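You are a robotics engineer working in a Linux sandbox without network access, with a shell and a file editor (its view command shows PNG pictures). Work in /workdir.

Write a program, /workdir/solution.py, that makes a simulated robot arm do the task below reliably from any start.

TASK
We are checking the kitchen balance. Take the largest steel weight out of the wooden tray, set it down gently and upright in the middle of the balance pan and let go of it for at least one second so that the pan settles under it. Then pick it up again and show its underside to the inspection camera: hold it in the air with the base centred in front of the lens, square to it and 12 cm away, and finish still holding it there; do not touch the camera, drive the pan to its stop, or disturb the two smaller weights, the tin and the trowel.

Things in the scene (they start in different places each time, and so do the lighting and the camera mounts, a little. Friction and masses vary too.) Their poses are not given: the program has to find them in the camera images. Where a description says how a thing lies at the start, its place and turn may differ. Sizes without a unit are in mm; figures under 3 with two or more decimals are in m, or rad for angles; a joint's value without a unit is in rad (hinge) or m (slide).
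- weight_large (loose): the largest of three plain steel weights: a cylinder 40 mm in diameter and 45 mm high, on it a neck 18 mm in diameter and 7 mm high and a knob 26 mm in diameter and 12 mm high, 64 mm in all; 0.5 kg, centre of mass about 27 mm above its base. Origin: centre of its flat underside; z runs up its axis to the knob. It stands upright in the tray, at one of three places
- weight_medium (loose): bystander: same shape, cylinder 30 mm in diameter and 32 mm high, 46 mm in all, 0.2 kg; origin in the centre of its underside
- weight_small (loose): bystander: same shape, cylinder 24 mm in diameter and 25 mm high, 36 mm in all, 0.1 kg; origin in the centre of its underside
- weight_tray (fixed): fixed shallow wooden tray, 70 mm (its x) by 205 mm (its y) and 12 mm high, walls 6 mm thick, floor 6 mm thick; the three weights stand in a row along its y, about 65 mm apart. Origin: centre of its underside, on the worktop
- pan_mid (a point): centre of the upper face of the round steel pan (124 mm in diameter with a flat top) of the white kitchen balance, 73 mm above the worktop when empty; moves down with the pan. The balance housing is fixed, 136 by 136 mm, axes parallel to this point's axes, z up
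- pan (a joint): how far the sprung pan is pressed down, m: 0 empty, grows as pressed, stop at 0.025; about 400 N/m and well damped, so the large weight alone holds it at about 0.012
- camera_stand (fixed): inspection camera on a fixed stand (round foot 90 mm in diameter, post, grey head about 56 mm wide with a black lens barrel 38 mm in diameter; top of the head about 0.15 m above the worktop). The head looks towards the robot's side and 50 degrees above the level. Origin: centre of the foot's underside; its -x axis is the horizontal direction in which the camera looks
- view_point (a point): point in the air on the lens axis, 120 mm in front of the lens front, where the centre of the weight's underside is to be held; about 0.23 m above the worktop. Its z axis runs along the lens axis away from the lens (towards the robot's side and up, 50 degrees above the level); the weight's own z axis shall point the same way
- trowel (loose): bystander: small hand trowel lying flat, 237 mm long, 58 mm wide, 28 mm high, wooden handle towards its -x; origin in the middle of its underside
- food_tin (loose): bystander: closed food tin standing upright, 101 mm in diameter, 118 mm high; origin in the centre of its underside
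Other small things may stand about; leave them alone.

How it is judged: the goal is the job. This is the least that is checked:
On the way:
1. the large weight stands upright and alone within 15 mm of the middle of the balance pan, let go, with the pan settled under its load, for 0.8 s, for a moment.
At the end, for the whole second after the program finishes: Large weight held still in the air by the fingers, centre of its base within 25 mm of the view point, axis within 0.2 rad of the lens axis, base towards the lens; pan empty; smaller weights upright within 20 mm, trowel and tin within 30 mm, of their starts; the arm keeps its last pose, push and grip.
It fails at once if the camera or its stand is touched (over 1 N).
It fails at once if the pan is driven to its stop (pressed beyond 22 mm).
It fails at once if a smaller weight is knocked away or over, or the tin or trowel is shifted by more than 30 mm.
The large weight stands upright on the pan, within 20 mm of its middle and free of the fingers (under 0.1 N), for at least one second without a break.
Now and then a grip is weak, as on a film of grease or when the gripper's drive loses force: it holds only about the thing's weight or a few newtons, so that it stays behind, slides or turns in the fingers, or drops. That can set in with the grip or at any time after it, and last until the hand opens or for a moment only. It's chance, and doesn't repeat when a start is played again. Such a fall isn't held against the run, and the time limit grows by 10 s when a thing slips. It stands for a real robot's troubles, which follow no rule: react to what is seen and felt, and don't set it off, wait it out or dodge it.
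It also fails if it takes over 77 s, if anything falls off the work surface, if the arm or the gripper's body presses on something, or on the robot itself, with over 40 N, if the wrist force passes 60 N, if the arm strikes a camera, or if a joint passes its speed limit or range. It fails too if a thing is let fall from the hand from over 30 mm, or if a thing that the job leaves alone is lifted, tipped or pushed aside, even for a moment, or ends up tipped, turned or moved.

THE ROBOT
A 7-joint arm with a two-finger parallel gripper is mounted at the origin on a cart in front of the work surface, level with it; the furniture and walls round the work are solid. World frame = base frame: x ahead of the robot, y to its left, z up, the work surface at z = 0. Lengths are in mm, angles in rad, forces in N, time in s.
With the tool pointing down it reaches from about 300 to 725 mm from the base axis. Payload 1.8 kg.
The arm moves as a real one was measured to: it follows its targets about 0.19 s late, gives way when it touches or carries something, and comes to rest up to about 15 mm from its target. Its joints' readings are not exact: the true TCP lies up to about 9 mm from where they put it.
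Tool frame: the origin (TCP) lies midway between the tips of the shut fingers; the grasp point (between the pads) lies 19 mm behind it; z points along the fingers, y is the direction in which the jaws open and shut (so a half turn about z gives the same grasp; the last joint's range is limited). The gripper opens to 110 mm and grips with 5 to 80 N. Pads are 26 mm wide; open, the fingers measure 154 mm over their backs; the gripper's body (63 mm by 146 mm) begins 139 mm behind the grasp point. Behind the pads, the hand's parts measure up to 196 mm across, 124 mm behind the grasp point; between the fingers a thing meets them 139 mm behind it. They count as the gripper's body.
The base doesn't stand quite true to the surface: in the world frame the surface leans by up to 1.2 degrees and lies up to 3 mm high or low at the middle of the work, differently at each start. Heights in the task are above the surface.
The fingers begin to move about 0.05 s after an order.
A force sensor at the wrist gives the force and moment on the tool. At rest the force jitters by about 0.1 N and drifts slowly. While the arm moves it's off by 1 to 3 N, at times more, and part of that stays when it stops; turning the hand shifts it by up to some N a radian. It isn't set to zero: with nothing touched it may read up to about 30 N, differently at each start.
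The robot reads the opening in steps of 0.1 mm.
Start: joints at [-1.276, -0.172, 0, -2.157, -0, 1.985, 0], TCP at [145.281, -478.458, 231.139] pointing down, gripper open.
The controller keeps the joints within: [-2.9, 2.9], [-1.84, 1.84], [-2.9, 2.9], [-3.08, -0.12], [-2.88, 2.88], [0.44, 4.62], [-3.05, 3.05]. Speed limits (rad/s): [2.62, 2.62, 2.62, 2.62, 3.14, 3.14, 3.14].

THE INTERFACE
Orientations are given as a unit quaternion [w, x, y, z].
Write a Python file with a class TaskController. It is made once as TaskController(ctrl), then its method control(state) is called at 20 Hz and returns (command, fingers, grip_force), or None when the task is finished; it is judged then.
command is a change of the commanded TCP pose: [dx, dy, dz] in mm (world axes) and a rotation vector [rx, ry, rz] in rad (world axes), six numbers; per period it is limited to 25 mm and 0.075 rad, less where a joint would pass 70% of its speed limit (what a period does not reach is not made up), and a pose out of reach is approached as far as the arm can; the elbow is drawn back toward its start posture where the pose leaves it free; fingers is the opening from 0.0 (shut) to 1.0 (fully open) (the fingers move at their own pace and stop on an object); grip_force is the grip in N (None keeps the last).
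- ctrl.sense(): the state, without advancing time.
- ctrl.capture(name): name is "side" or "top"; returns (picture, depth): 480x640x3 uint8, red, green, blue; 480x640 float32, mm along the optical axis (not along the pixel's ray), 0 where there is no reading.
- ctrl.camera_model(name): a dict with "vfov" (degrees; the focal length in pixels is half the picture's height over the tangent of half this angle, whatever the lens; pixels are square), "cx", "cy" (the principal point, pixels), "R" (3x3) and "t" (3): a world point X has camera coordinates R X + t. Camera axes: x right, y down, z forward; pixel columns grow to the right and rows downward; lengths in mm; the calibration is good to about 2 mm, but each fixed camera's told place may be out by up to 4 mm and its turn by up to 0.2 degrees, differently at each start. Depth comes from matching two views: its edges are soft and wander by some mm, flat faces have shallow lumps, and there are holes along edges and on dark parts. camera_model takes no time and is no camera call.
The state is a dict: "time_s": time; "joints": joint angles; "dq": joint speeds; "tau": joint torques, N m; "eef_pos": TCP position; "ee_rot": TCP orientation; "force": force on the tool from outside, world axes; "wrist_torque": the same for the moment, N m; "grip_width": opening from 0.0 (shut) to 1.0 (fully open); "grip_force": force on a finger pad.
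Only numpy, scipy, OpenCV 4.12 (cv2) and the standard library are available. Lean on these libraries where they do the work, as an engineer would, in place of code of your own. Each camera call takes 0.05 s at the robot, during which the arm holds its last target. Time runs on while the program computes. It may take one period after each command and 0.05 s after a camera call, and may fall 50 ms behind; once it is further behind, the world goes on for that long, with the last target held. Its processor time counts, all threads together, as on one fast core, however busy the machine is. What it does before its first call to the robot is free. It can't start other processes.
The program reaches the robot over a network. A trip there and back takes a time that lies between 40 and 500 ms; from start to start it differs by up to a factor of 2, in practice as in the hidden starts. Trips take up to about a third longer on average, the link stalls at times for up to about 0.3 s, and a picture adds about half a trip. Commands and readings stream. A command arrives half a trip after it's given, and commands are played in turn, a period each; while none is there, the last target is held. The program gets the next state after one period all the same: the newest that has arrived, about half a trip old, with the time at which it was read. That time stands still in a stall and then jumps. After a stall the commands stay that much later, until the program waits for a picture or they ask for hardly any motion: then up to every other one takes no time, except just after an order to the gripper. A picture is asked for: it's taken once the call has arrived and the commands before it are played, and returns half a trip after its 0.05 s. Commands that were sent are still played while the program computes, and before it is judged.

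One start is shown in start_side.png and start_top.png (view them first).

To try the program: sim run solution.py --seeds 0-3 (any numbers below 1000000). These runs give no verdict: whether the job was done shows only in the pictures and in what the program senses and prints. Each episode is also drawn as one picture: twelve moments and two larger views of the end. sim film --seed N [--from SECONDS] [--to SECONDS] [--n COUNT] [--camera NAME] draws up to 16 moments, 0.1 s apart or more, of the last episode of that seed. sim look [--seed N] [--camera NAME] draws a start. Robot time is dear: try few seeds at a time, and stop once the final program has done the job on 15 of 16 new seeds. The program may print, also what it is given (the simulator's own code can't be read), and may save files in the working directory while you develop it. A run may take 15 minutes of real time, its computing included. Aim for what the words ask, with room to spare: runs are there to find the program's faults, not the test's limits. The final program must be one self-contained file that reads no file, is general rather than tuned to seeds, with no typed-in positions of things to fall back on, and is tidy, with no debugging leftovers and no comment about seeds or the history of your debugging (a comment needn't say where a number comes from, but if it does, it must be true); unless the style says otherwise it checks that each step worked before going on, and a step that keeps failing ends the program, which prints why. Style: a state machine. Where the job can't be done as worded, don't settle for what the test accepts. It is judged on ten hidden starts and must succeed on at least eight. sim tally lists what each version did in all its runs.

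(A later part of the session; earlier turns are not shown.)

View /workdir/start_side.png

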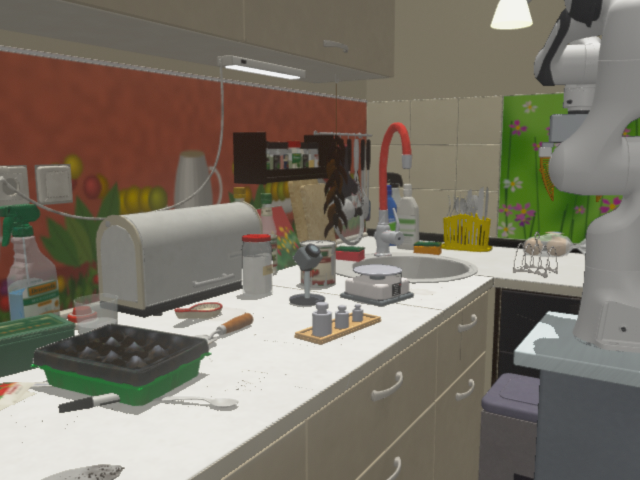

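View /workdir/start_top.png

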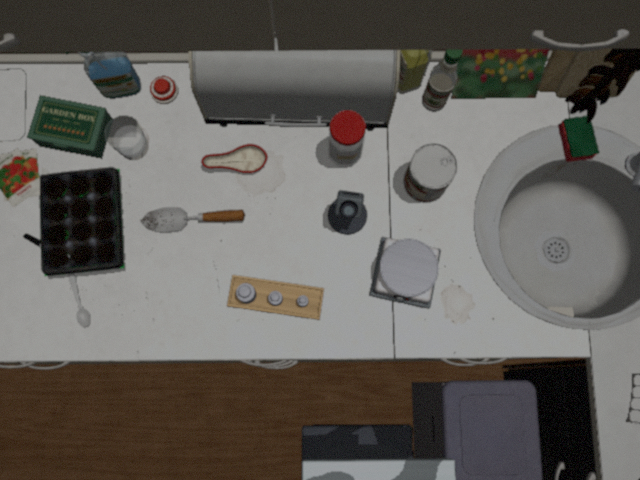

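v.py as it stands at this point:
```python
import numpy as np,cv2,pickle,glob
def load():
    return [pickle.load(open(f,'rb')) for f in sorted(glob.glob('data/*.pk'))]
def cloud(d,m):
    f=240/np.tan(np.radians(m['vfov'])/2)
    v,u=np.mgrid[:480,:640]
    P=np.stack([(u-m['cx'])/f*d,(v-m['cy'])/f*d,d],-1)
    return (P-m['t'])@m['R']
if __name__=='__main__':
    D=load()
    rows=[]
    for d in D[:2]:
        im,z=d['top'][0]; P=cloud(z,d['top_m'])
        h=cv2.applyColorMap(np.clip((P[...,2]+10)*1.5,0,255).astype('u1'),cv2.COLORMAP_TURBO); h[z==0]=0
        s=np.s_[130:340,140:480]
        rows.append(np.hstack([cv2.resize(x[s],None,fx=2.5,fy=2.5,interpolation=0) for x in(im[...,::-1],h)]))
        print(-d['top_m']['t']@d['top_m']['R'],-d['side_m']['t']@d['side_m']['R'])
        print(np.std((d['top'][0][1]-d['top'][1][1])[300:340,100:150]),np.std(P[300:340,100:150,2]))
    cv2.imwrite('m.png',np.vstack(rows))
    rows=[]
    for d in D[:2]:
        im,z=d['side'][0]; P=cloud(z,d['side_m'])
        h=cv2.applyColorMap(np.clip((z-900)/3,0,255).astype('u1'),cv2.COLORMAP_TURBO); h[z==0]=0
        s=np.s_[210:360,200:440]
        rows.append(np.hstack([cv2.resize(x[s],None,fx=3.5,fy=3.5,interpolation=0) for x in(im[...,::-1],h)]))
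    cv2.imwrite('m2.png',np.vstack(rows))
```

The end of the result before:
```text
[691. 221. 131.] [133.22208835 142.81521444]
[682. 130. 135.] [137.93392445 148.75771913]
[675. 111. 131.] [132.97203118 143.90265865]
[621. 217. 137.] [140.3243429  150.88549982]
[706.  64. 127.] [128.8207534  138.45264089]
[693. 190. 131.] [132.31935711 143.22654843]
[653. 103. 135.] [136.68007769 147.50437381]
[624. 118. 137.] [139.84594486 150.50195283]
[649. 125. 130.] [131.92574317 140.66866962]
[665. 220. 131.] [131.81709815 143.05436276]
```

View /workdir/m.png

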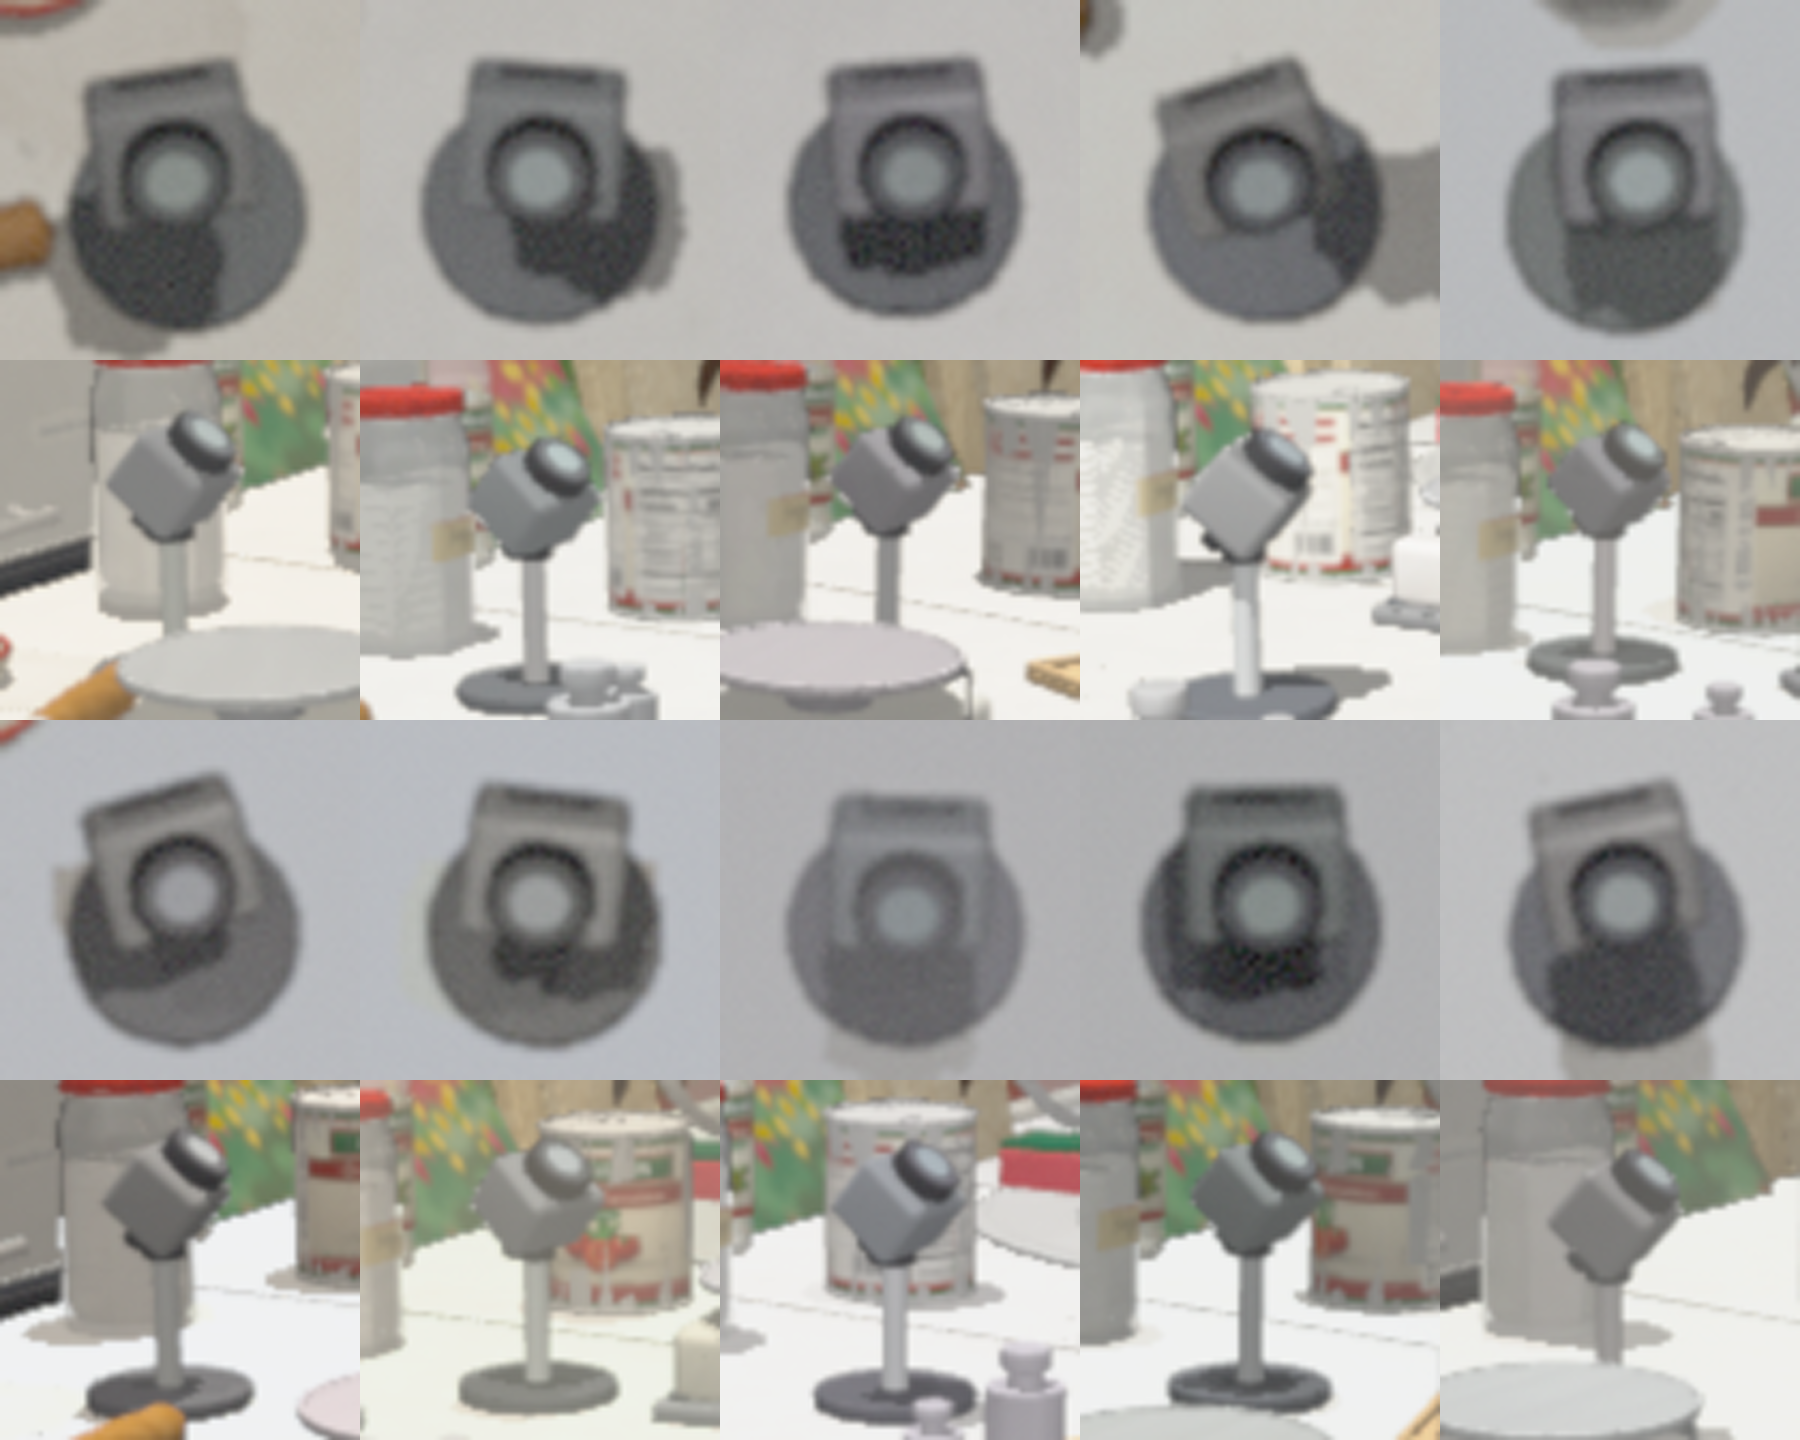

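```bash
cd /workdir; cat > v3.py <<'E'
from v import *
from scipy import ndimage as ni
from scipy.spatial.transform import Rotation as Ro
D=load()
DH=[(0,333,0),(0,0,-1),(0,316,1),(82.5,0,1),(-82.5,384,-1),(0,0,1),(88,0,1)]
def fk(q):
    T=np.eye(4)
    for (a,d,al),t in zip(DH,q):
        ca,sa=np.cos(al*np.pi/2),np.sin(al*np.pi/2);c,s=np.cos(t),np.sin(t)
        T=T@np.array([[c,-s,0,a],[s*ca,c*ca,-sa,-d*sa],[s*sa,c*sa,ca,d*ca],[0,0,0,1]])
    return T
st=D[0]['state'];T=fk(st['joints']);E=np.eye(4);E[:3,:3]=Ro.from_quat(np.roll(st['ee_rot'],-1)).as_matrix();E[:3,3]=st['eef_pos']
print((np.linalg.inv(T)@E).round(4)); print(E.round(3))
def proj(m,X):
    f=240/np.tan(np.radians(m['vfov'])/2)
    c=X@m['R'].T+m['t']
    return c[...,:2]/c[...,2:]*f+[m['cx'],m['cy']]
O=[]
for d in D:
    out=[]
    for nm in('top','side'):
        zz=np.array([a[1] for a in d[nm]]);z=zz.sum(0)/np.maximum((zz>0).sum(0),1); P=cloud(z,d[nm+'_m'])
        ok=(z>0)&(P[...,0]>400)&(P[...,0]<750)&(P[...,1]>-130)&(P[...,1]<500)&(abs(P[...,2])<25)
        Q=P[ok];A=np.c_[Q[:,:2]-[550,150],np.ones(len(Q))];w=np.ones(len(Q),bool)
        for th in(10,6,4,3,3,3):
            p=np.linalg.lstsq(A[w],Q[w,2],rcond=None)[0];r=Q[:,2]-A@p;w=abs(r)<th
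        out+=[*np.degrees(p[:2]),p[2],r[w].std()]
    print(np.round(out,2))
    g=np.stack(np.meshgrid(np.arange(800,350,-1.2),np.arange(480,-200,-1.2),indexing='ij'),-1)
    X=np.dstack([g,np.full(g.shape[:2],30)]);uv=proj(d['top_m'],X).astype('f4')
    O.append(cv2.remap(d['top'][0][0][...,::-1].copy(),uv[...,0],uv[...,1],cv2.INTER_CUBIC))
O+=[O[0]*0]*2
cv2.imwrite('m.png',np.vstack([np.hstack(O[i:i+3]) for i in(0,3,6,9)]))
E
python3 v3.py
```

View /workdir/m.png

```text
[[  1.    0.    0.    0. ]
 [ -0.    1.   -0.   -0. ]
 [ -0.    0.    1.  348.3]
 [  0.    0.    0.    1. ]]
[[ 2.91000e-01 -9.57000e-01  1.00000e-03  1.45529e+02]
 [-9.57000e-01 -2.91000e-01 -2.00000e-03 -4.78970e+02]
 [ 2.00000e-03  0.00000e+00 -1.00000e+00  2.31994e+02]
 [ 0.00000e+00  0.00000e+00  0.00000e+00  1.00000e+00]]
[-1.01  0.16  2.35  1.58 -0.51 -0.03  2.21  1.42]
[ 0.04  0.61  8.12  1.56  0.05  1.07 -4.02  1.39]
[ 1.17  0.14 -3.12  1.58  1.31  0.21 -0.3   1.38]
[ 0.34  1.01  7.18  1.6   0.69  1.18 -4.92  1.48]
[-0.75 -0.15 -1.73  1.56 -0.49 -0.17 -0.34  1.35]
[-0.2   1.06 -1.2   1.57  0.25  1.04  0.16  1.37]
[-0.34  0.02  5.24  1.56 -0.2  -0.27  5.25  1.26]
[-0.6   0.17  8.28  1.57 -0.68  0.19  5.62  1.39]
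[ 0.66  1.11 -4.64  1.57  0.41  1.03  1.92  1.44]
[-0.66 -0.35  1.64  1.56 -0.5  -0.13 -7.49  1.36]
```

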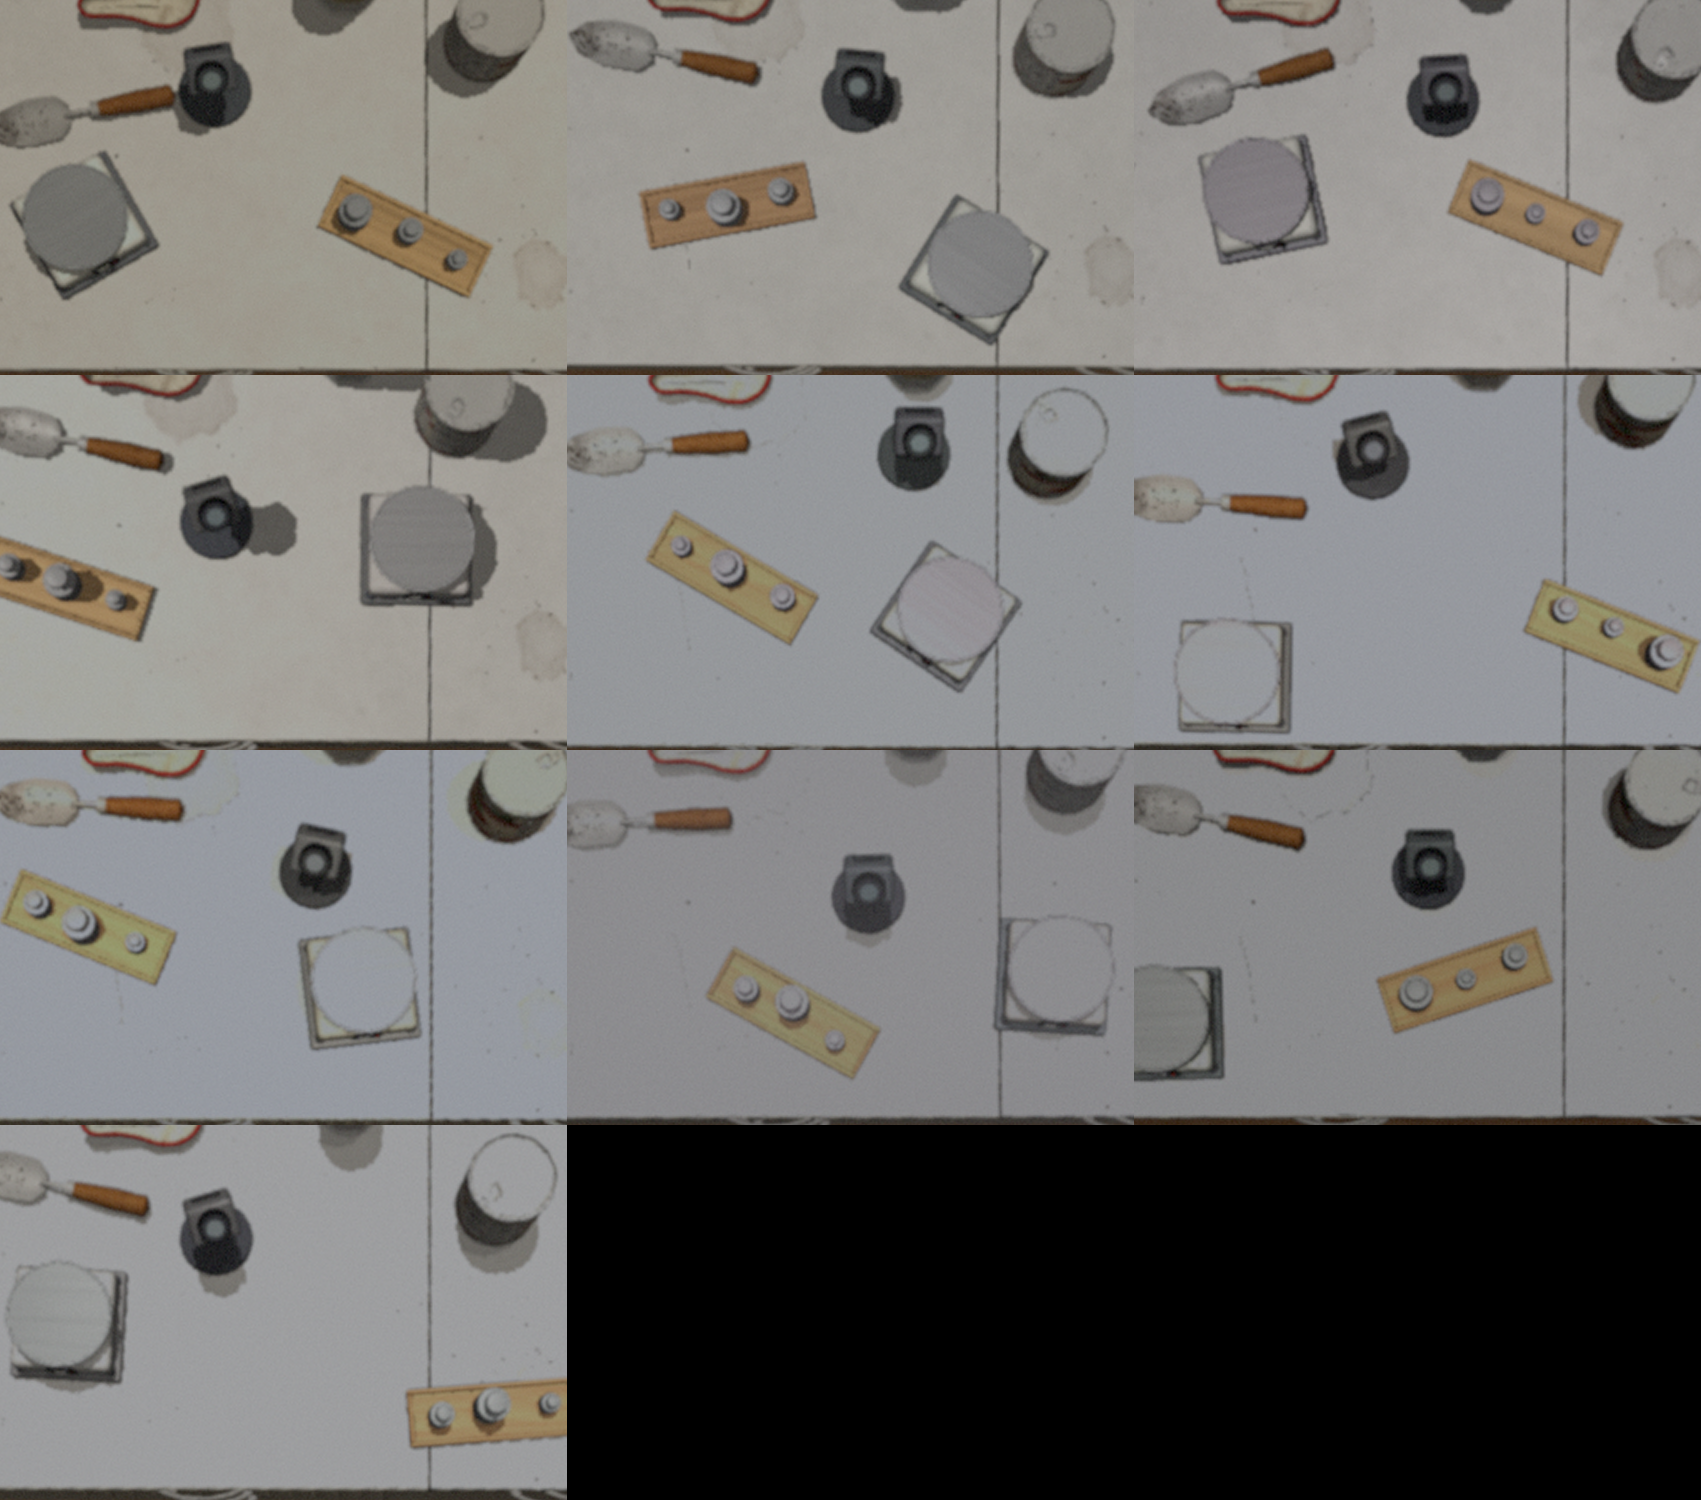

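```bash
cd /workdir; cat > per.py <<'E'
import cv2
import numpy as np
from scipy import ndimage, optimize
from scipy.spatial.transform import Rotation

UP = np.array([0.0, 0.0, 1.0])
PAN_RADIUS, PAN_HEIGHT = 62.0, 73.0
TRAY_SIZE, TRAY_FLOOR, TRAY_PITCH = (70.0, 205.0), 6.0, 65.0
LENS_ELEVATION, VIEW_DISTANCE, LENS_HEIGHT = np.radians(50.0), 120.0, 138.0
class Failure(Exception): pass
def unit(v): return v/np.linalg.norm(v)
def heading(a): return np.array([np.cos(a), np.sin(a), 0.0])

class View:
    """One camera's picture and depth (averaged over the given frames) in world coordinates."""

    def __init__(self, frames, model):
        self.rgb = np.mean([f[0] for f in frames], axis=0, dtype=np.float32)
        depths = np.array([f[1] for f in frames])
        self.depth = depths.sum(0) / np.maximum((depths > 0).sum(0), 1)
        self.valid = self.depth > 0
        self.R, self.t = np.asarray(model["R"]), np.asarray(model["t"])
        self.focal = 0.5 * self.depth.shape[0] / np.tan(np.radians(model["vfov"]) / 2)
        self.centre = np.array([model["cx"], model["cy"]])
        self.eye = -self.t @ self.R
        v, u = np.indices(self.depth.shape)
        self.rays = self.ray(np.dstack([u, v])).astype(np.float32)
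        self.points = self.eye + self.rays * self.depth[..., None]

    def ray(self, pixel):
        xy = (pixel - self.centre) / self.focal
        return xy @ self.R[:2] + self.R[2]

    def project(self, points):
        c = points @ self.R.T + self.t
        return c[..., :2] / c[..., 2:] * self.focal + self.centre

    def sample(self, image, points):
        uv = self.project(points)
        return ndimage.map_coordinates(image, [uv[..., 1], uv[..., 0]], order=1, mode="nearest")

    def in_reach(self):
        x, y = self.points[..., 0], self.points[..., 1]
        return self.valid & (x > 300) & (x < 800) & (np.hypot(x, y) < 900)

    def fit_plane(self):
        """(a, b, c) of the worktop z = a x + b y + c as this view's depth has it."""
        p = self.points[self.in_reach() & (abs(self.points[..., 2]) < 25)][::3]
        design = np.c_[p[:, :2], np.ones(len(p))]
        keep = np.ones(len(p), bool)
        for band in (12, 8, 5, 4, 3, 3):
            plane = np.linalg.lstsq(design[keep], p[keep, 2], rcond=None)[0]
            keep = abs(p[:, 2] - design @ plane) < band
        return plane, p[keep].mean(0)

    def level(self, table):
        """Take the depth's scale error out so that the worktop lies where `table` has it."""
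        plane, middle = self.fit_plane()
        self.height = self.points[..., 2] - self.points[..., :2] @ plane[:2] - plane[2]
        scale = (self.eye[2] - table.at(middle)[2]) / (self.eye[2] - middle[2])
        self.points = self.eye + (self.points - self.eye) * scale
        return self


class Table:
    def __init__(self, slope, middle):
        self.slope, self.middle = slope, middle[:2]
        self.normal = unit(np.r_[-slope, 1.0])

    def at(self, xy, height=0.0):
        xy = np.asarray(xy)[..., :2]
        z = (xy - self.middle) @ self.slope + height
        return np.concatenate([xy, z[..., None]], axis=-1)

    def hit(self, view, pixel, height):
        ray = view.ray(np.asarray(pixel, float))
        gap = (self.at(view.eye, height) - view.eye) @ self.normal
        return view.eye + ray * (gap / (ray @ self.normal))[..., None]


def blobs(mask, least):
    count, labels, stats, _ = cv2.connectedComponentsWithStats(mask.astype(np.uint8))
    return [labels == k for k in range(1, count) if stats[k, cv2.CC_STAT_AREA] >= least]

def closed(mask, size=3):
    return cv2.morphologyEx(mask.astype(np.uint8), cv2.MORPH_CLOSE, np.ones((size, size), np.uint8)) > 0

def pixels(mask):
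    return np.argwhere(mask)[:, ::-1]

def grid(reach, step):
    s = np.arange(-reach, reach + step / 2, step)
    return np.stack(np.meshgrid(s, s), -1).reshape(-1, 2)

def ring(radius, count=48):
    a = np.linspace(0, 2 * np.pi, count, endpoint=False)
    return radius * np.c_[np.cos(a), np.sin(a)]

def best_shift(score, start, reach):
    for step in (reach / 6, reach / 30):
        tries = start + grid(6 * step, step)
        start = tries[np.argmax(score(tries))]
    return start

def find_pan(top, table):
    mask = closed(top.in_reach() & (abs(top.height - PAN_HEIGHT) < 9))
    best = None
    for blob in blobs(mask, 500):
        xy = table.hit(top, pixels(blob), PAN_HEIGHT)[:, :2]
        radius = np.sqrt(2 * xy.var(0).sum())
        inside = np.mean(np.linalg.norm(xy - xy.mean(0), axis=1) < PAN_RADIUS)
        if abs(radius - PAN_RADIUS) < 8 and inside > 0.85 and (best is None or len(xy) > len(best)):
            best = xy
    if best is None:
        raise Failure("the balance pan is not to be seen")
    grey = top.rgb.mean(2)
    def rim(centres):
        a, b, c = (top.sample(grey, table.at(centres[:, None] + ring(PAN_RADIUS + d, 90), PAN_HEIGHT)) for d in (-3, 0, 3))
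        return (np.sqrt(abs(a - b) + abs(b - c)) ).mean(1)
    r=best_shift(rim, best.mean(0), 6.0)
    print('pan',best.mean(0).round(1),(r-best.mean(0)).round(1))
    return table.at(r, PAN_HEIGHT)

def woodness(top):
    white = np.median(top.rgb[top.in_reach() & (abs(top.height) < 4)], axis=0)
    rgb = top.rgb / white
    return (rgb[..., 0] - rgb[..., 2]) / (rgb[..., 0] + rgb[..., 2] + 0.05)

def find_tray(top, table):
    wood = woodness(top)
    for blob in blobs(top.in_reach() & (wood > 0.12) & (abs(top.height) < 40), 800):
        xy = table.hit(top, pixels(blob), 10.0)[:, :2].astype(np.float32)
        centre, size, angle = cv2.minAreaRect(xy)
        print('tray',np.round(centre,1),np.round(size,1),angle,np.median(wood[blob]))
        if np.allclose(sorted(size), TRAY_SIZE, atol=15):
            along = heading(np.radians(angle + (90 if size[1] > size[0] else 0)))
            return table.at(np.array(centre), TRAY_FLOOR), along, np.clip(1.6 - 2.2 * wood / np.median(wood[blob]), 0, 1)
    raise Failure("the tray is not to be seen")

def find_weights(top, table, centre, along, steel):
    out=[]
    for k in (-1,0,1):
        xy = (centre + k*TRAY_PITCH*along)[:2]
        near = top.valid & (np.linalg.norm(top.points[...,:2]-xy,axis=-1)<25)
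        h = np.percentile(top.height[near],95)
        sel = near&(top.height>0.6*h)
        c0 = top.points[sel][:,:2].mean(0)
        c=c0
        g=grid(28,1.0); g=g[np.linalg.norm(g,axis=1)<28]
        for _ in range(3):
            w=top.sample(steel,table.at(c+g,TRAY_FLOOR+24))
            c=c+w@g/w.sum()
        print('  w',xy.round(1),round(h,1),(c0-xy).round(1),(c-xy).round(1),w.sum().round())
        out.append((h,c))
    return sorted(out,key=lambda a:-a[0])

def find_lens(top, table):
    grey = top.rgb.mean(2)
    white = np.median(grey[top.in_reach() & (abs(top.height) < 4)])
    mask = closed(top.in_reach() & (top.height > 105) & (top.height < 165) & (grey < 0.7 * white), 5)
    best=None
    for blob in blobs(mask, 300):
        def glass(centres):
            a, b = (top.sample(grey, table.at(centres[:, None] + r, LENS_HEIGHT)) for r in (np.r_[ring(4,8),ring(8,16)], ring(15)))
            return (a.mean(1) - a.std(1) - b.mean(1)- b.std(1))/white
        xy = best_shift(glass, top.points[blob][:, :2].mean(0), 24.0)
        s=glass(xy[None])[0]
        print('lens',blob.sum(),xy.round(1),s.round(2), np.median(top.height[blob]))
        if best is None or s>best[0]: best=s,xy
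    return table.at(best[1],LENS_HEIGHT)
E
cat > t1.py <<'E'
from per import *
from v import load
import time
O=[]
for d in load():
    t=time.time()
    top=View(d['top'][:2],d['top_m']);side=View(d['side'][:2],d['side_m'])
    pl,mid=top.fit_plane();ps,_=side.fit_plane()
    tb=Table((pl[:2]+ps[:2])/2,mid);top.level(tb);side.level(tb)
    print('-----',mid.round())
    pan=find_pan(top,tb);c,al,steel=find_tray(top,tb);W=find_weights(top,tb,c,al,steel);L=find_lens(top,tb)
    # lens in side view
    g=side.rgb.mean(2)
    uv=side.project(L)
    print(time.time()-t)
    row=[]
    for vw,X,r in((top,pan,40),(top,tb.at(W[0][1],70),20),(top,L,30),(side,L,25),(side,pan,50),(side,tb.at(W[0][1],70),30)):
        u,v=vw.project(X);s=300/(2*r)
        M=np.array([[s,0,150-s*u],[0,s,150-s*v]])
        im=cv2.warpAffine(vw.rgb[...,::-1].astype('u1'),M,(300,300),flags=cv2.INTER_CUBIC)
        cv2.circle(im,(150,150),2,(0,0,255),-1)
        if X is pan:
            for p in vw.project(tb.at(pan[:2]+ring(62),73)): cv2.circle(im,tuple((M@np.r_[p,1]).round().astype(int)),1,(0,0,255),-1)
        row.append(im)
    O.append(np.hstack(row))
cv2.imwrite('m.png',np.vstack(O[:5]));cv2.imwrite('m2.png',np.vstack(O[5:]))
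E
python3 t1.py
```

View /workdir/m.png

View /workdir/m2.png

```text
----- [538. 133.   3.]
pan [533.9 381.5] [-0.4  1.8]
tray [519.6  -7.7] [203.7  71.2] 64.41092681884766 0.24314564
  w [491.5 -66.3] 36.4 [-0.2 -4.8] [-2.5 -1.4] 508.0
  w [519.6  -7.7] 49.0 [ 5.4 -3.3] [ 5.9 -4.7] 877.0
  w [547.7  50.9] 71.2 [-1.7  2.9] [-1.4  3.7] 1450.0
lens 568 [677.4 219.8] 0.3 132.93638770425196
0.25577473640441895
----- [544. 149.   8.]
pan [479.  -12.1] [ 0.  -0.2]
tray [557.4 289.8] [ 69.7 204.3] 10.45545482635498 0.2298707
  w [569.2 225.9] 47.5 [ 3.5 -0.7] [ 1.6 -1.9] 851.0
  w [557.4 289.8] 67.0 [-8.8 -0.5] [-6.2  1.7] 1573.0
  w [545.6 353.7] 37.0 [3.7 0.1] [4.5 3.7] 586.0
lens 581 [668.  131.8] 0.35 131.45976503351153
0.21277475357055664
----- [538. 141.  -3.]
pan [561.8 326.1] [2.  1.6]
tray [543.2  -3.3] [202.4  69.7] 67.84339141845703 0.21774217
  w [518.7 -63.5] 46.2 [ 3.4 -2.2] [4.5 0.2] 795.0
  w [543.2  -3.3] 32.9 [2.8 1.8] [1.2 2. ] 467.0
  w [567.7  56.9] 68.9 [-6.1  0.7] [-2.5 -0.3] 1402.0
lens 548 [659.8 108.1] 0.27 133.26822434245685
0.2265622615814209
----- [537. 138.   7.]
pan [596.3 -22. ] [-0.6  0.6]
tray [547.5 405.2] [204.9  68.6] 72.11656188964844 0.23593545
  w [527.5 343.4] 33.5 [ 4.1 -1.6] [ 2.7 -2.2] 497.0
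  w [547.5 405.2] 66.5 [ 1.  -6.6] [4.2 0.3] 1558.0
  w [567.4 467.1] 48.0 [4.4 0.4] [1.9 0.2] 859.0
lens 545 [605.8 213.7] 0.28 132.11264769263124
0.16794991493225098
----- [533. 157.  -1.]
pan [513.9  22.3] [2.2 2.2]
tray [560.7 284.7] [204.3  68.6] 59.553218841552734 0.2231517
  w [527.8 228.6] 43.9 [ 6.6 -7. ] [ 13.1 -10.6] 1050.0
  w [560.7 284.7] 68.9 [6.3 2.4] [9.  2.9] 1480.0
  w [593.7 340.7] 36.4 [0.9 4.3] [1.7 2.8] 493.0
lens 451 [690.3  64. ] 0.38 130.43145477842023
0.14699339866638184
----- [545. 137.  -1.]
pan [437.6 359.2] [4.2 1.2]
tray [489.9 -96.4] [204.   71.4] 67.878662109375 0.22043481
  w [ 465.4 -156.7] 68.3 [4.2 0.2] [ 3.1 -1.2] 1465.0
  w [489.9 -96.4] 31.9 [10.9  1.8] [23.2 -4.8] 1016.0
  w [514.3 -36.2] 46.0 [ 7.6 -1.9] [ 9.8 -3.2] 920.0
lens 492 [679.1 186.7] 0.38 132.59770191350202
0.14450430870056152
----- [532. 142.   5.]
pan [516.2  47. ] [ 2.8 -0.4]
tray [592.1 378.2] [205.5  69.9] 67.89375305175781 0.21849832
  w [567.6 318. ] 34.9 [ 3.7 -1.4] [2.1 0. ] 490.0
  w [592.1 378.2] 66.0 [-4.6  1.2] [-0.7  6.5] 1473.0
  w [616.5 438.5] 51.2 [-0.9 -4.5] [-0.4 -2. ] 800.0
lens 521 [638.4 106. ] 0.37 133.05490618362975
0.14942622184753418
----- [541. 139.   9.]
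pan [ 532.2 -105.7] [-0.8 -1.8]
tray [486.8 210.3] [204.   68.7] 60.783470153808594 0.16949843
  w [455.1 153.6] 32.2 [-2.8  4.7] [-3.   5.6] 471.0
  w [486.8 210.3] 72.4 [ 7.7 -5.1] [12.5 -1.4] 1562.0
  w [518.6 267. ] 49.6 [-6.8 -1.8] [-4.7 -1.9] 801.0
lens 531 [607.5 117.9] 0.23 132.7532300160851
0.14286303520202637
----- [542. 130.  -5.]
pan [472.1 441.7] [1.8 3.6]
tray [527.4  82.5] [ 69.9 204.2] 18.147640228271484 0.25226068
  w [547.6  20.7] 48.0 [6.  2.8] [8.6 3.6] 867.0
  w [527.4  82.5] 35.3 [-0.  -1.5] [-1.3 -0.3] 463.0
  w [507.1 144.2] 69.9 [ 0.8 -2.8] [ 2.  -2.3] 1341.0
lens 606 [633.4 125.1] 0.34 134.26578078724282
0.14720487594604492
----- [539. 139.   2.]
pan [564.8 400. ] [1.8 3.8]
tray [ 457.4 -113.9] [ 69.3 204.2] 4.294055461883545 0.23669036
  w [ 462.2 -178.8] 31.8 [ 3.3 -4.5] [ 4.6 -0.5] 500.0
  w [ 457.4 -113.9] 69.9 [6.  6.8] [7.3 3.8] 1526.0
  w [452.5 -49.1] 47.4 [0.5 3. ] [ 0.1 -0.2] 799.0
lens 525 [649.3 216.7] 0.35 133.2168471774205
0.13958501815795898
```

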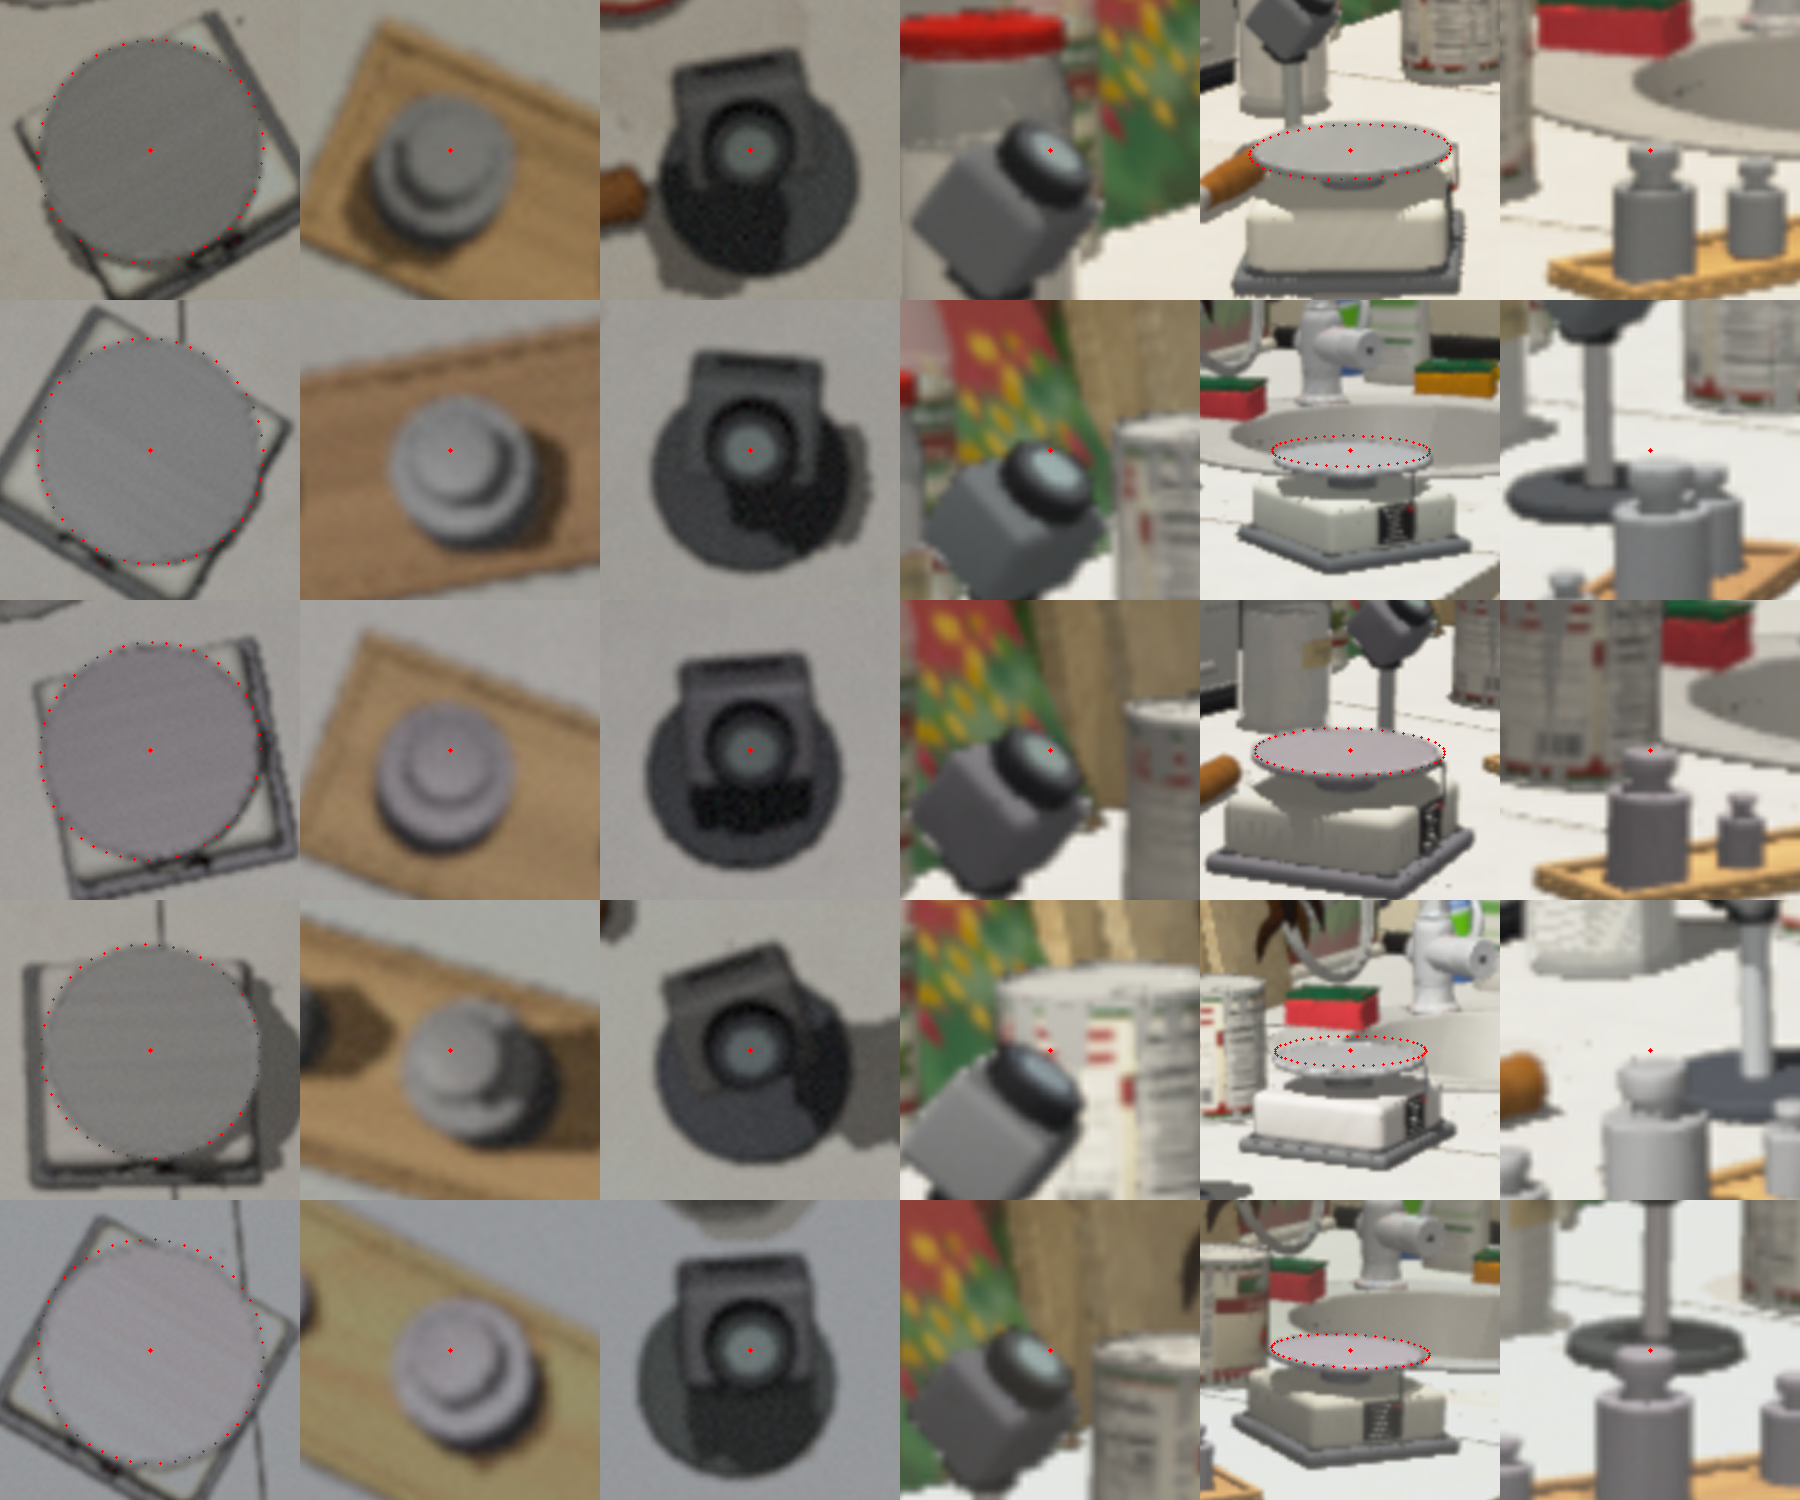

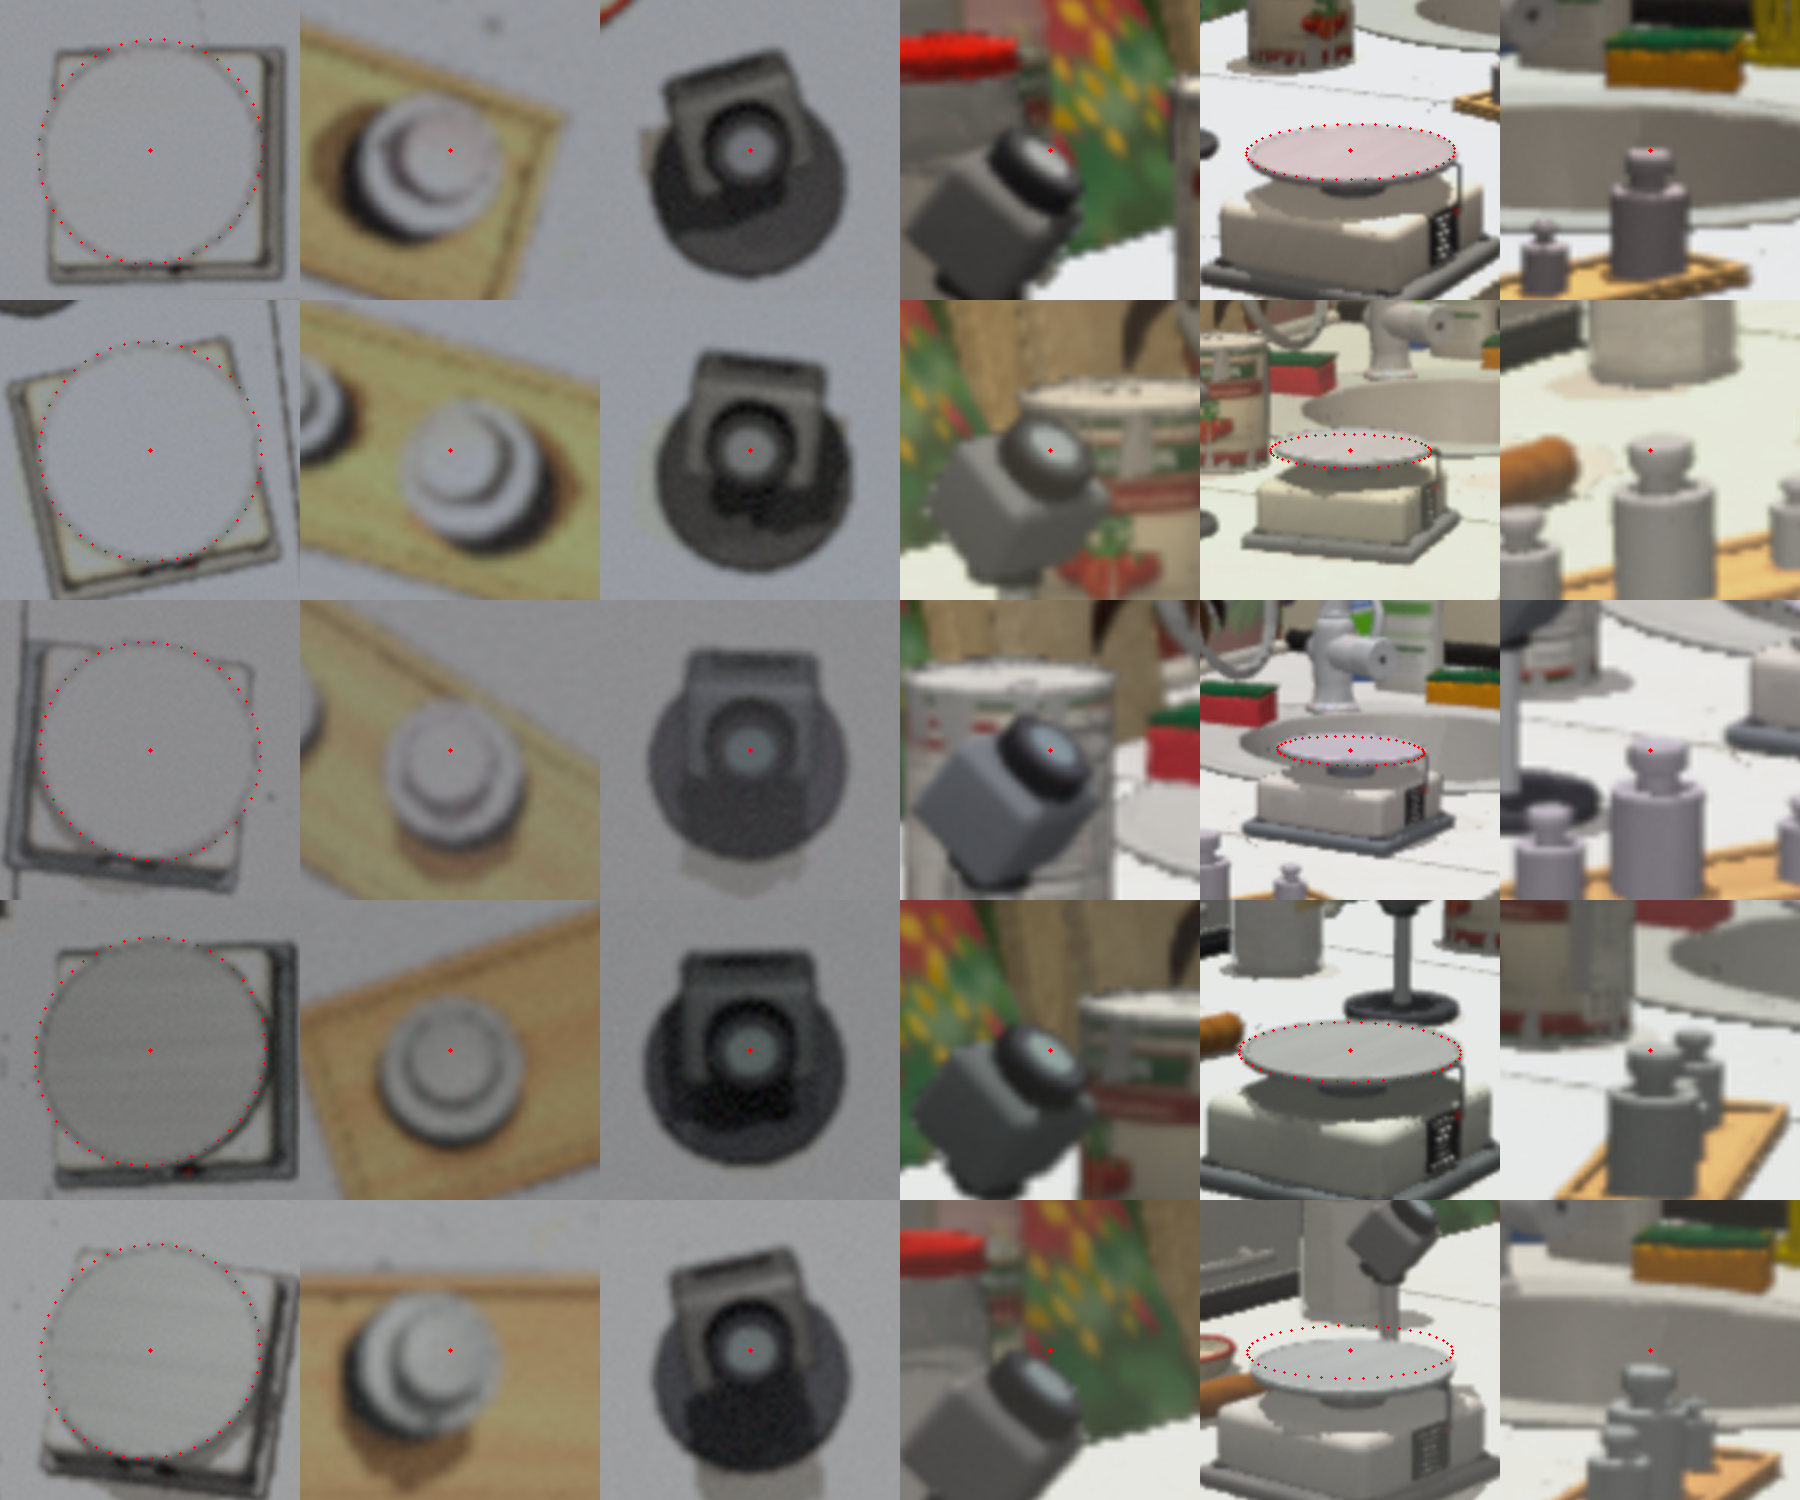

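```bash
cd /workdir; mkdir -p logs; (cat per.py; cat <<'E'

import pickle
def down(yaw):
    x=heading(yaw); return Rotation.from_matrix(np.c_[x,np.cross(-UP,x),-UP])
class TaskController:
    def __init__(s,c):
        s.c=c; s.g=s.run(); s.log=[]; s.pics=[]; s.f=1.0; s.F=40
    def control(s,st):
        s.st=st
        try: cmd=next(s.g)
        except StopIteration:
            pickle.dump((s.log,s.pics,s.info),open('/workdir/logs/ex.pk','wb')); return None
        s.log.append((st,s.p.copy(),s.R.as_quat(),s.f))
        return cmd,s.f,s.F
    def snap(s,tag):
        s.pics.append((tag,s.st,{n:(s.c.capture(n),s.c.camera_model(n)) for n in('top','side')}))
        print(tag,s.st['time_s'],(s.st['eef_pos']-s.p).round(1),(Rotation.from_quat(np.roll(s.st['ee_rot'],-1))*s.R.inv()).as_rotvec().round(3),s.st['force'].round(2),s.st['wrist_torque'].round(3),s.st['grip_width']*110,s.st['grip_force'])
    def wait(s,t):
        for _ in range(int(t*20)): yield np.zeros(6)
    def move(s,p,R,T):
        n=int(T*20);p0=s.p.copy();R0=s.R;rv=(R*R0.inv()).as_rotvec()
        pol=lambda p:np.array([np.hypot(*p[:2]),np.arctan2(p[1],p[0]),p[2]])
        a,b=pol(p0),pol(p)
        for k in range(1,n+1):
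            u=(1-np.cos(np.pi*k/n))/2;c=a+(b-a)*u
            q=np.array([c[0]*np.cos(c[1]),c[0]*np.sin(c[1]),c[2]]);Q=Rotation.from_rotvec(rv*u)*R0
            cmd=np.r_[q-s.p,(Q*s.R.inv()).as_rotvec()];s.p,s.R=q,Q
            yield cmd
    def fix(s,p):
        yield from s.wait(1)
        print('err',(s.st['eef_pos']-p).round(1))
        yield from s.move(s.p+p-s.st['eef_pos'],s.R,.3)
        yield from s.wait(1)
        print('err2',(s.st['eef_pos']-p).round(1))
    def run(s):
        c=s.c;s.p=s.st['eef_pos'].copy();s.R=Rotation.from_quat(np.roll(s.st['ee_rot'],-1))
        s.snap('start')
        top,side=[View([s.pics[0][2][n][0]],s.pics[0][2][n][1]) for n in('top','side')]
        pl,mid=top.fit_plane();ps,_=side.fit_plane()
        tb=Table((pl[:2]+ps[:2])/2,mid);top.level(tb);side.level(tb)
        pan=find_pan(top,tb);ce,al,steel=find_tray(top,tb);W=find_weights(top,tb,ce,al,steel);L=find_lens(top,tb)
        w=tb.at(W[0][1],6); s.info=(w,pan,L,al,tb.slope,tb.middle)
        if al[1]>0: al=-al
        yaw=np.arctan2(al[1],al[0]); R=down(yaw)
        s.f=.75
        yield from s.move(w+[0,0,200],R,3.5); yield from s.wait(1); s.snap('high')
        yield from s.move(w+[0,0,90],R,1); yield from s.fix(w+[0,0,90]); s.snap('hover')
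        yield from s.move(s.p-[0,0,76],R,1.2); yield from s.fix(w+[0,0,14]); s.snap('down')
        s.f=0; yield from s.wait(1.5); s.snap('closed')
        yield from s.move(s.p+[0,0,90],R,1.2); yield from s.wait(1); s.snap('lift')
        yield from s.move(pan+[0,0,35],R,2.5); yield from s.fix(pan+[0,0,35]); s.snap('overpan')
        yield from s.move(s.p-[0,0,31],R,2.5); yield from s.wait(1); s.snap('onpan')
        s.f=.75; yield from s.wait(1.5); s.snap('open')
        yield from s.move(s.p+[0,0,130],R,1.2); yield from s.move(s.p,down(0),2);yield from s.wait(1); s.snap('turned')
        s.f=0
        yield from s.move(np.array([330,0,250.]),down(0),2);yield from s.wait(1); s.snap('away')
E
) > ex.py; sim run ex.py --seeds 0
```

```text
seed 0: ran (39.78 s, 0.17 s of it while the program computed)
  peaks (forces smoothed over 0.04 s; joint_speed as a share of its limit): {'wrist_N': 5.81, 'joint_speed': 0.34}
  printed:
    start 0.0 [0. 0. 0.] [0. 0. 0.] [  5.77  11.19 -18.75] [ 0.364 -0.005  0.107] 109.94823529411764 0.0
    pan [478.3 -12.2] [ 0.8 -0.2]
    tray [557.3 289.8] [ 69.8 204.5] 10.374825477600098 0.22892666
      w [569.  225.9] 48.7 [ 3.7 -1.3] [ 1.8 -1.9] 851.0
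      w [557.3 289.8] 67.9 [-8.  -0.5] [-6.1  1.6] 1568.0
      w [545.5 353.8] 37.9 [ 2.3 -0.2] [4.4 3.6] 583.0
    lens 579 [668. 132.] 0.34 130.24286021529718
    high 5.1 [ 4.6 -2.6 -3. ] [-0.001 -0.018  0.005] [  5.75  11.32 -19.04] [ 0.41  -0.08   0.106] 82.51294117647058 0.0
    err [ 0.5 -4.8 -2.4]
    err2 [-0.8 -0.5 -2.4]
    hover 8.925 [-0.3 -5.3 -4.8] [-0.019  0.008 -0.009] [  5.99  11.14 -18.6 ] [ 0.461 -0.169  0.104] 82.51294117647058 0.0
    err [-0.5  0.1  3.5]
    err2 [-0.1 -0.   1.8]
    down 12.9833 [-0.1 -4.7  2.8] [-0.017  0.008 -0.008] [  6.    11.44 -18.59] [ 0.464 -0.16   0.103] 82.51294117647058 0.0
    closed 15.0083 [ 0.3 -4.6  2.8] [-0.016  0.007 -0.008] [  4.87  10.97 -15.15] [0.315 0.07  0.099] 37.27058823529411 39.8968145402614
    lift 17.7667 [  4.2  -2.9 -13.8] [-0.01  -0.009 -0.009] [  5.88  11.15 -23.76] [ 0.465 -0.133  0.099] 37.27058823529411 39.849589542718604
    err [ -2.    1.6 -11. ]
    err2 [ 2.4 -0.1 -1.7]
    overpan 23.125 [  0.4   1.4 -12.8] [-0.     0.016 -0.012] [  5.91  11.28 -23.6 ] [ 0.387 -0.19   0.098] 37.27058823529411 39.84947559423745
    onpan 27.2667 [-5.   0.3 -2.9] [-0.005  0.026 -0.01 ] [  5.56  11.45 -21.69] [ 0.432 -0.119  0.092] 37.27058823529411 39.856903423788026
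    open 29.4917 [-2.5 -0.1 -2.3] [-0.005  0.018 -0.01 ] [  6.15  11.49 -18.53] [ 0.417 -0.169  0.095] 82.51294117647058 0.0
    turned 34.175 [ 6.6  2.8 -3.7] [ 0.008 -0.013 -0.015] [  2.73   9.91 -18.35] [ 0.122 -0.015  0.003] 82.51294117647058 0.0
    away 37.85 [10.1  1.3  0. ] [ 0.005 -0.004  0.014] [  2.82   9.57 -18.36] [ 0.113 -0.041 -0.006] 0.4141176470588235 0.0
seed 0 drawn, picture: /workdir/pics/film_11_0.png
1 run
```

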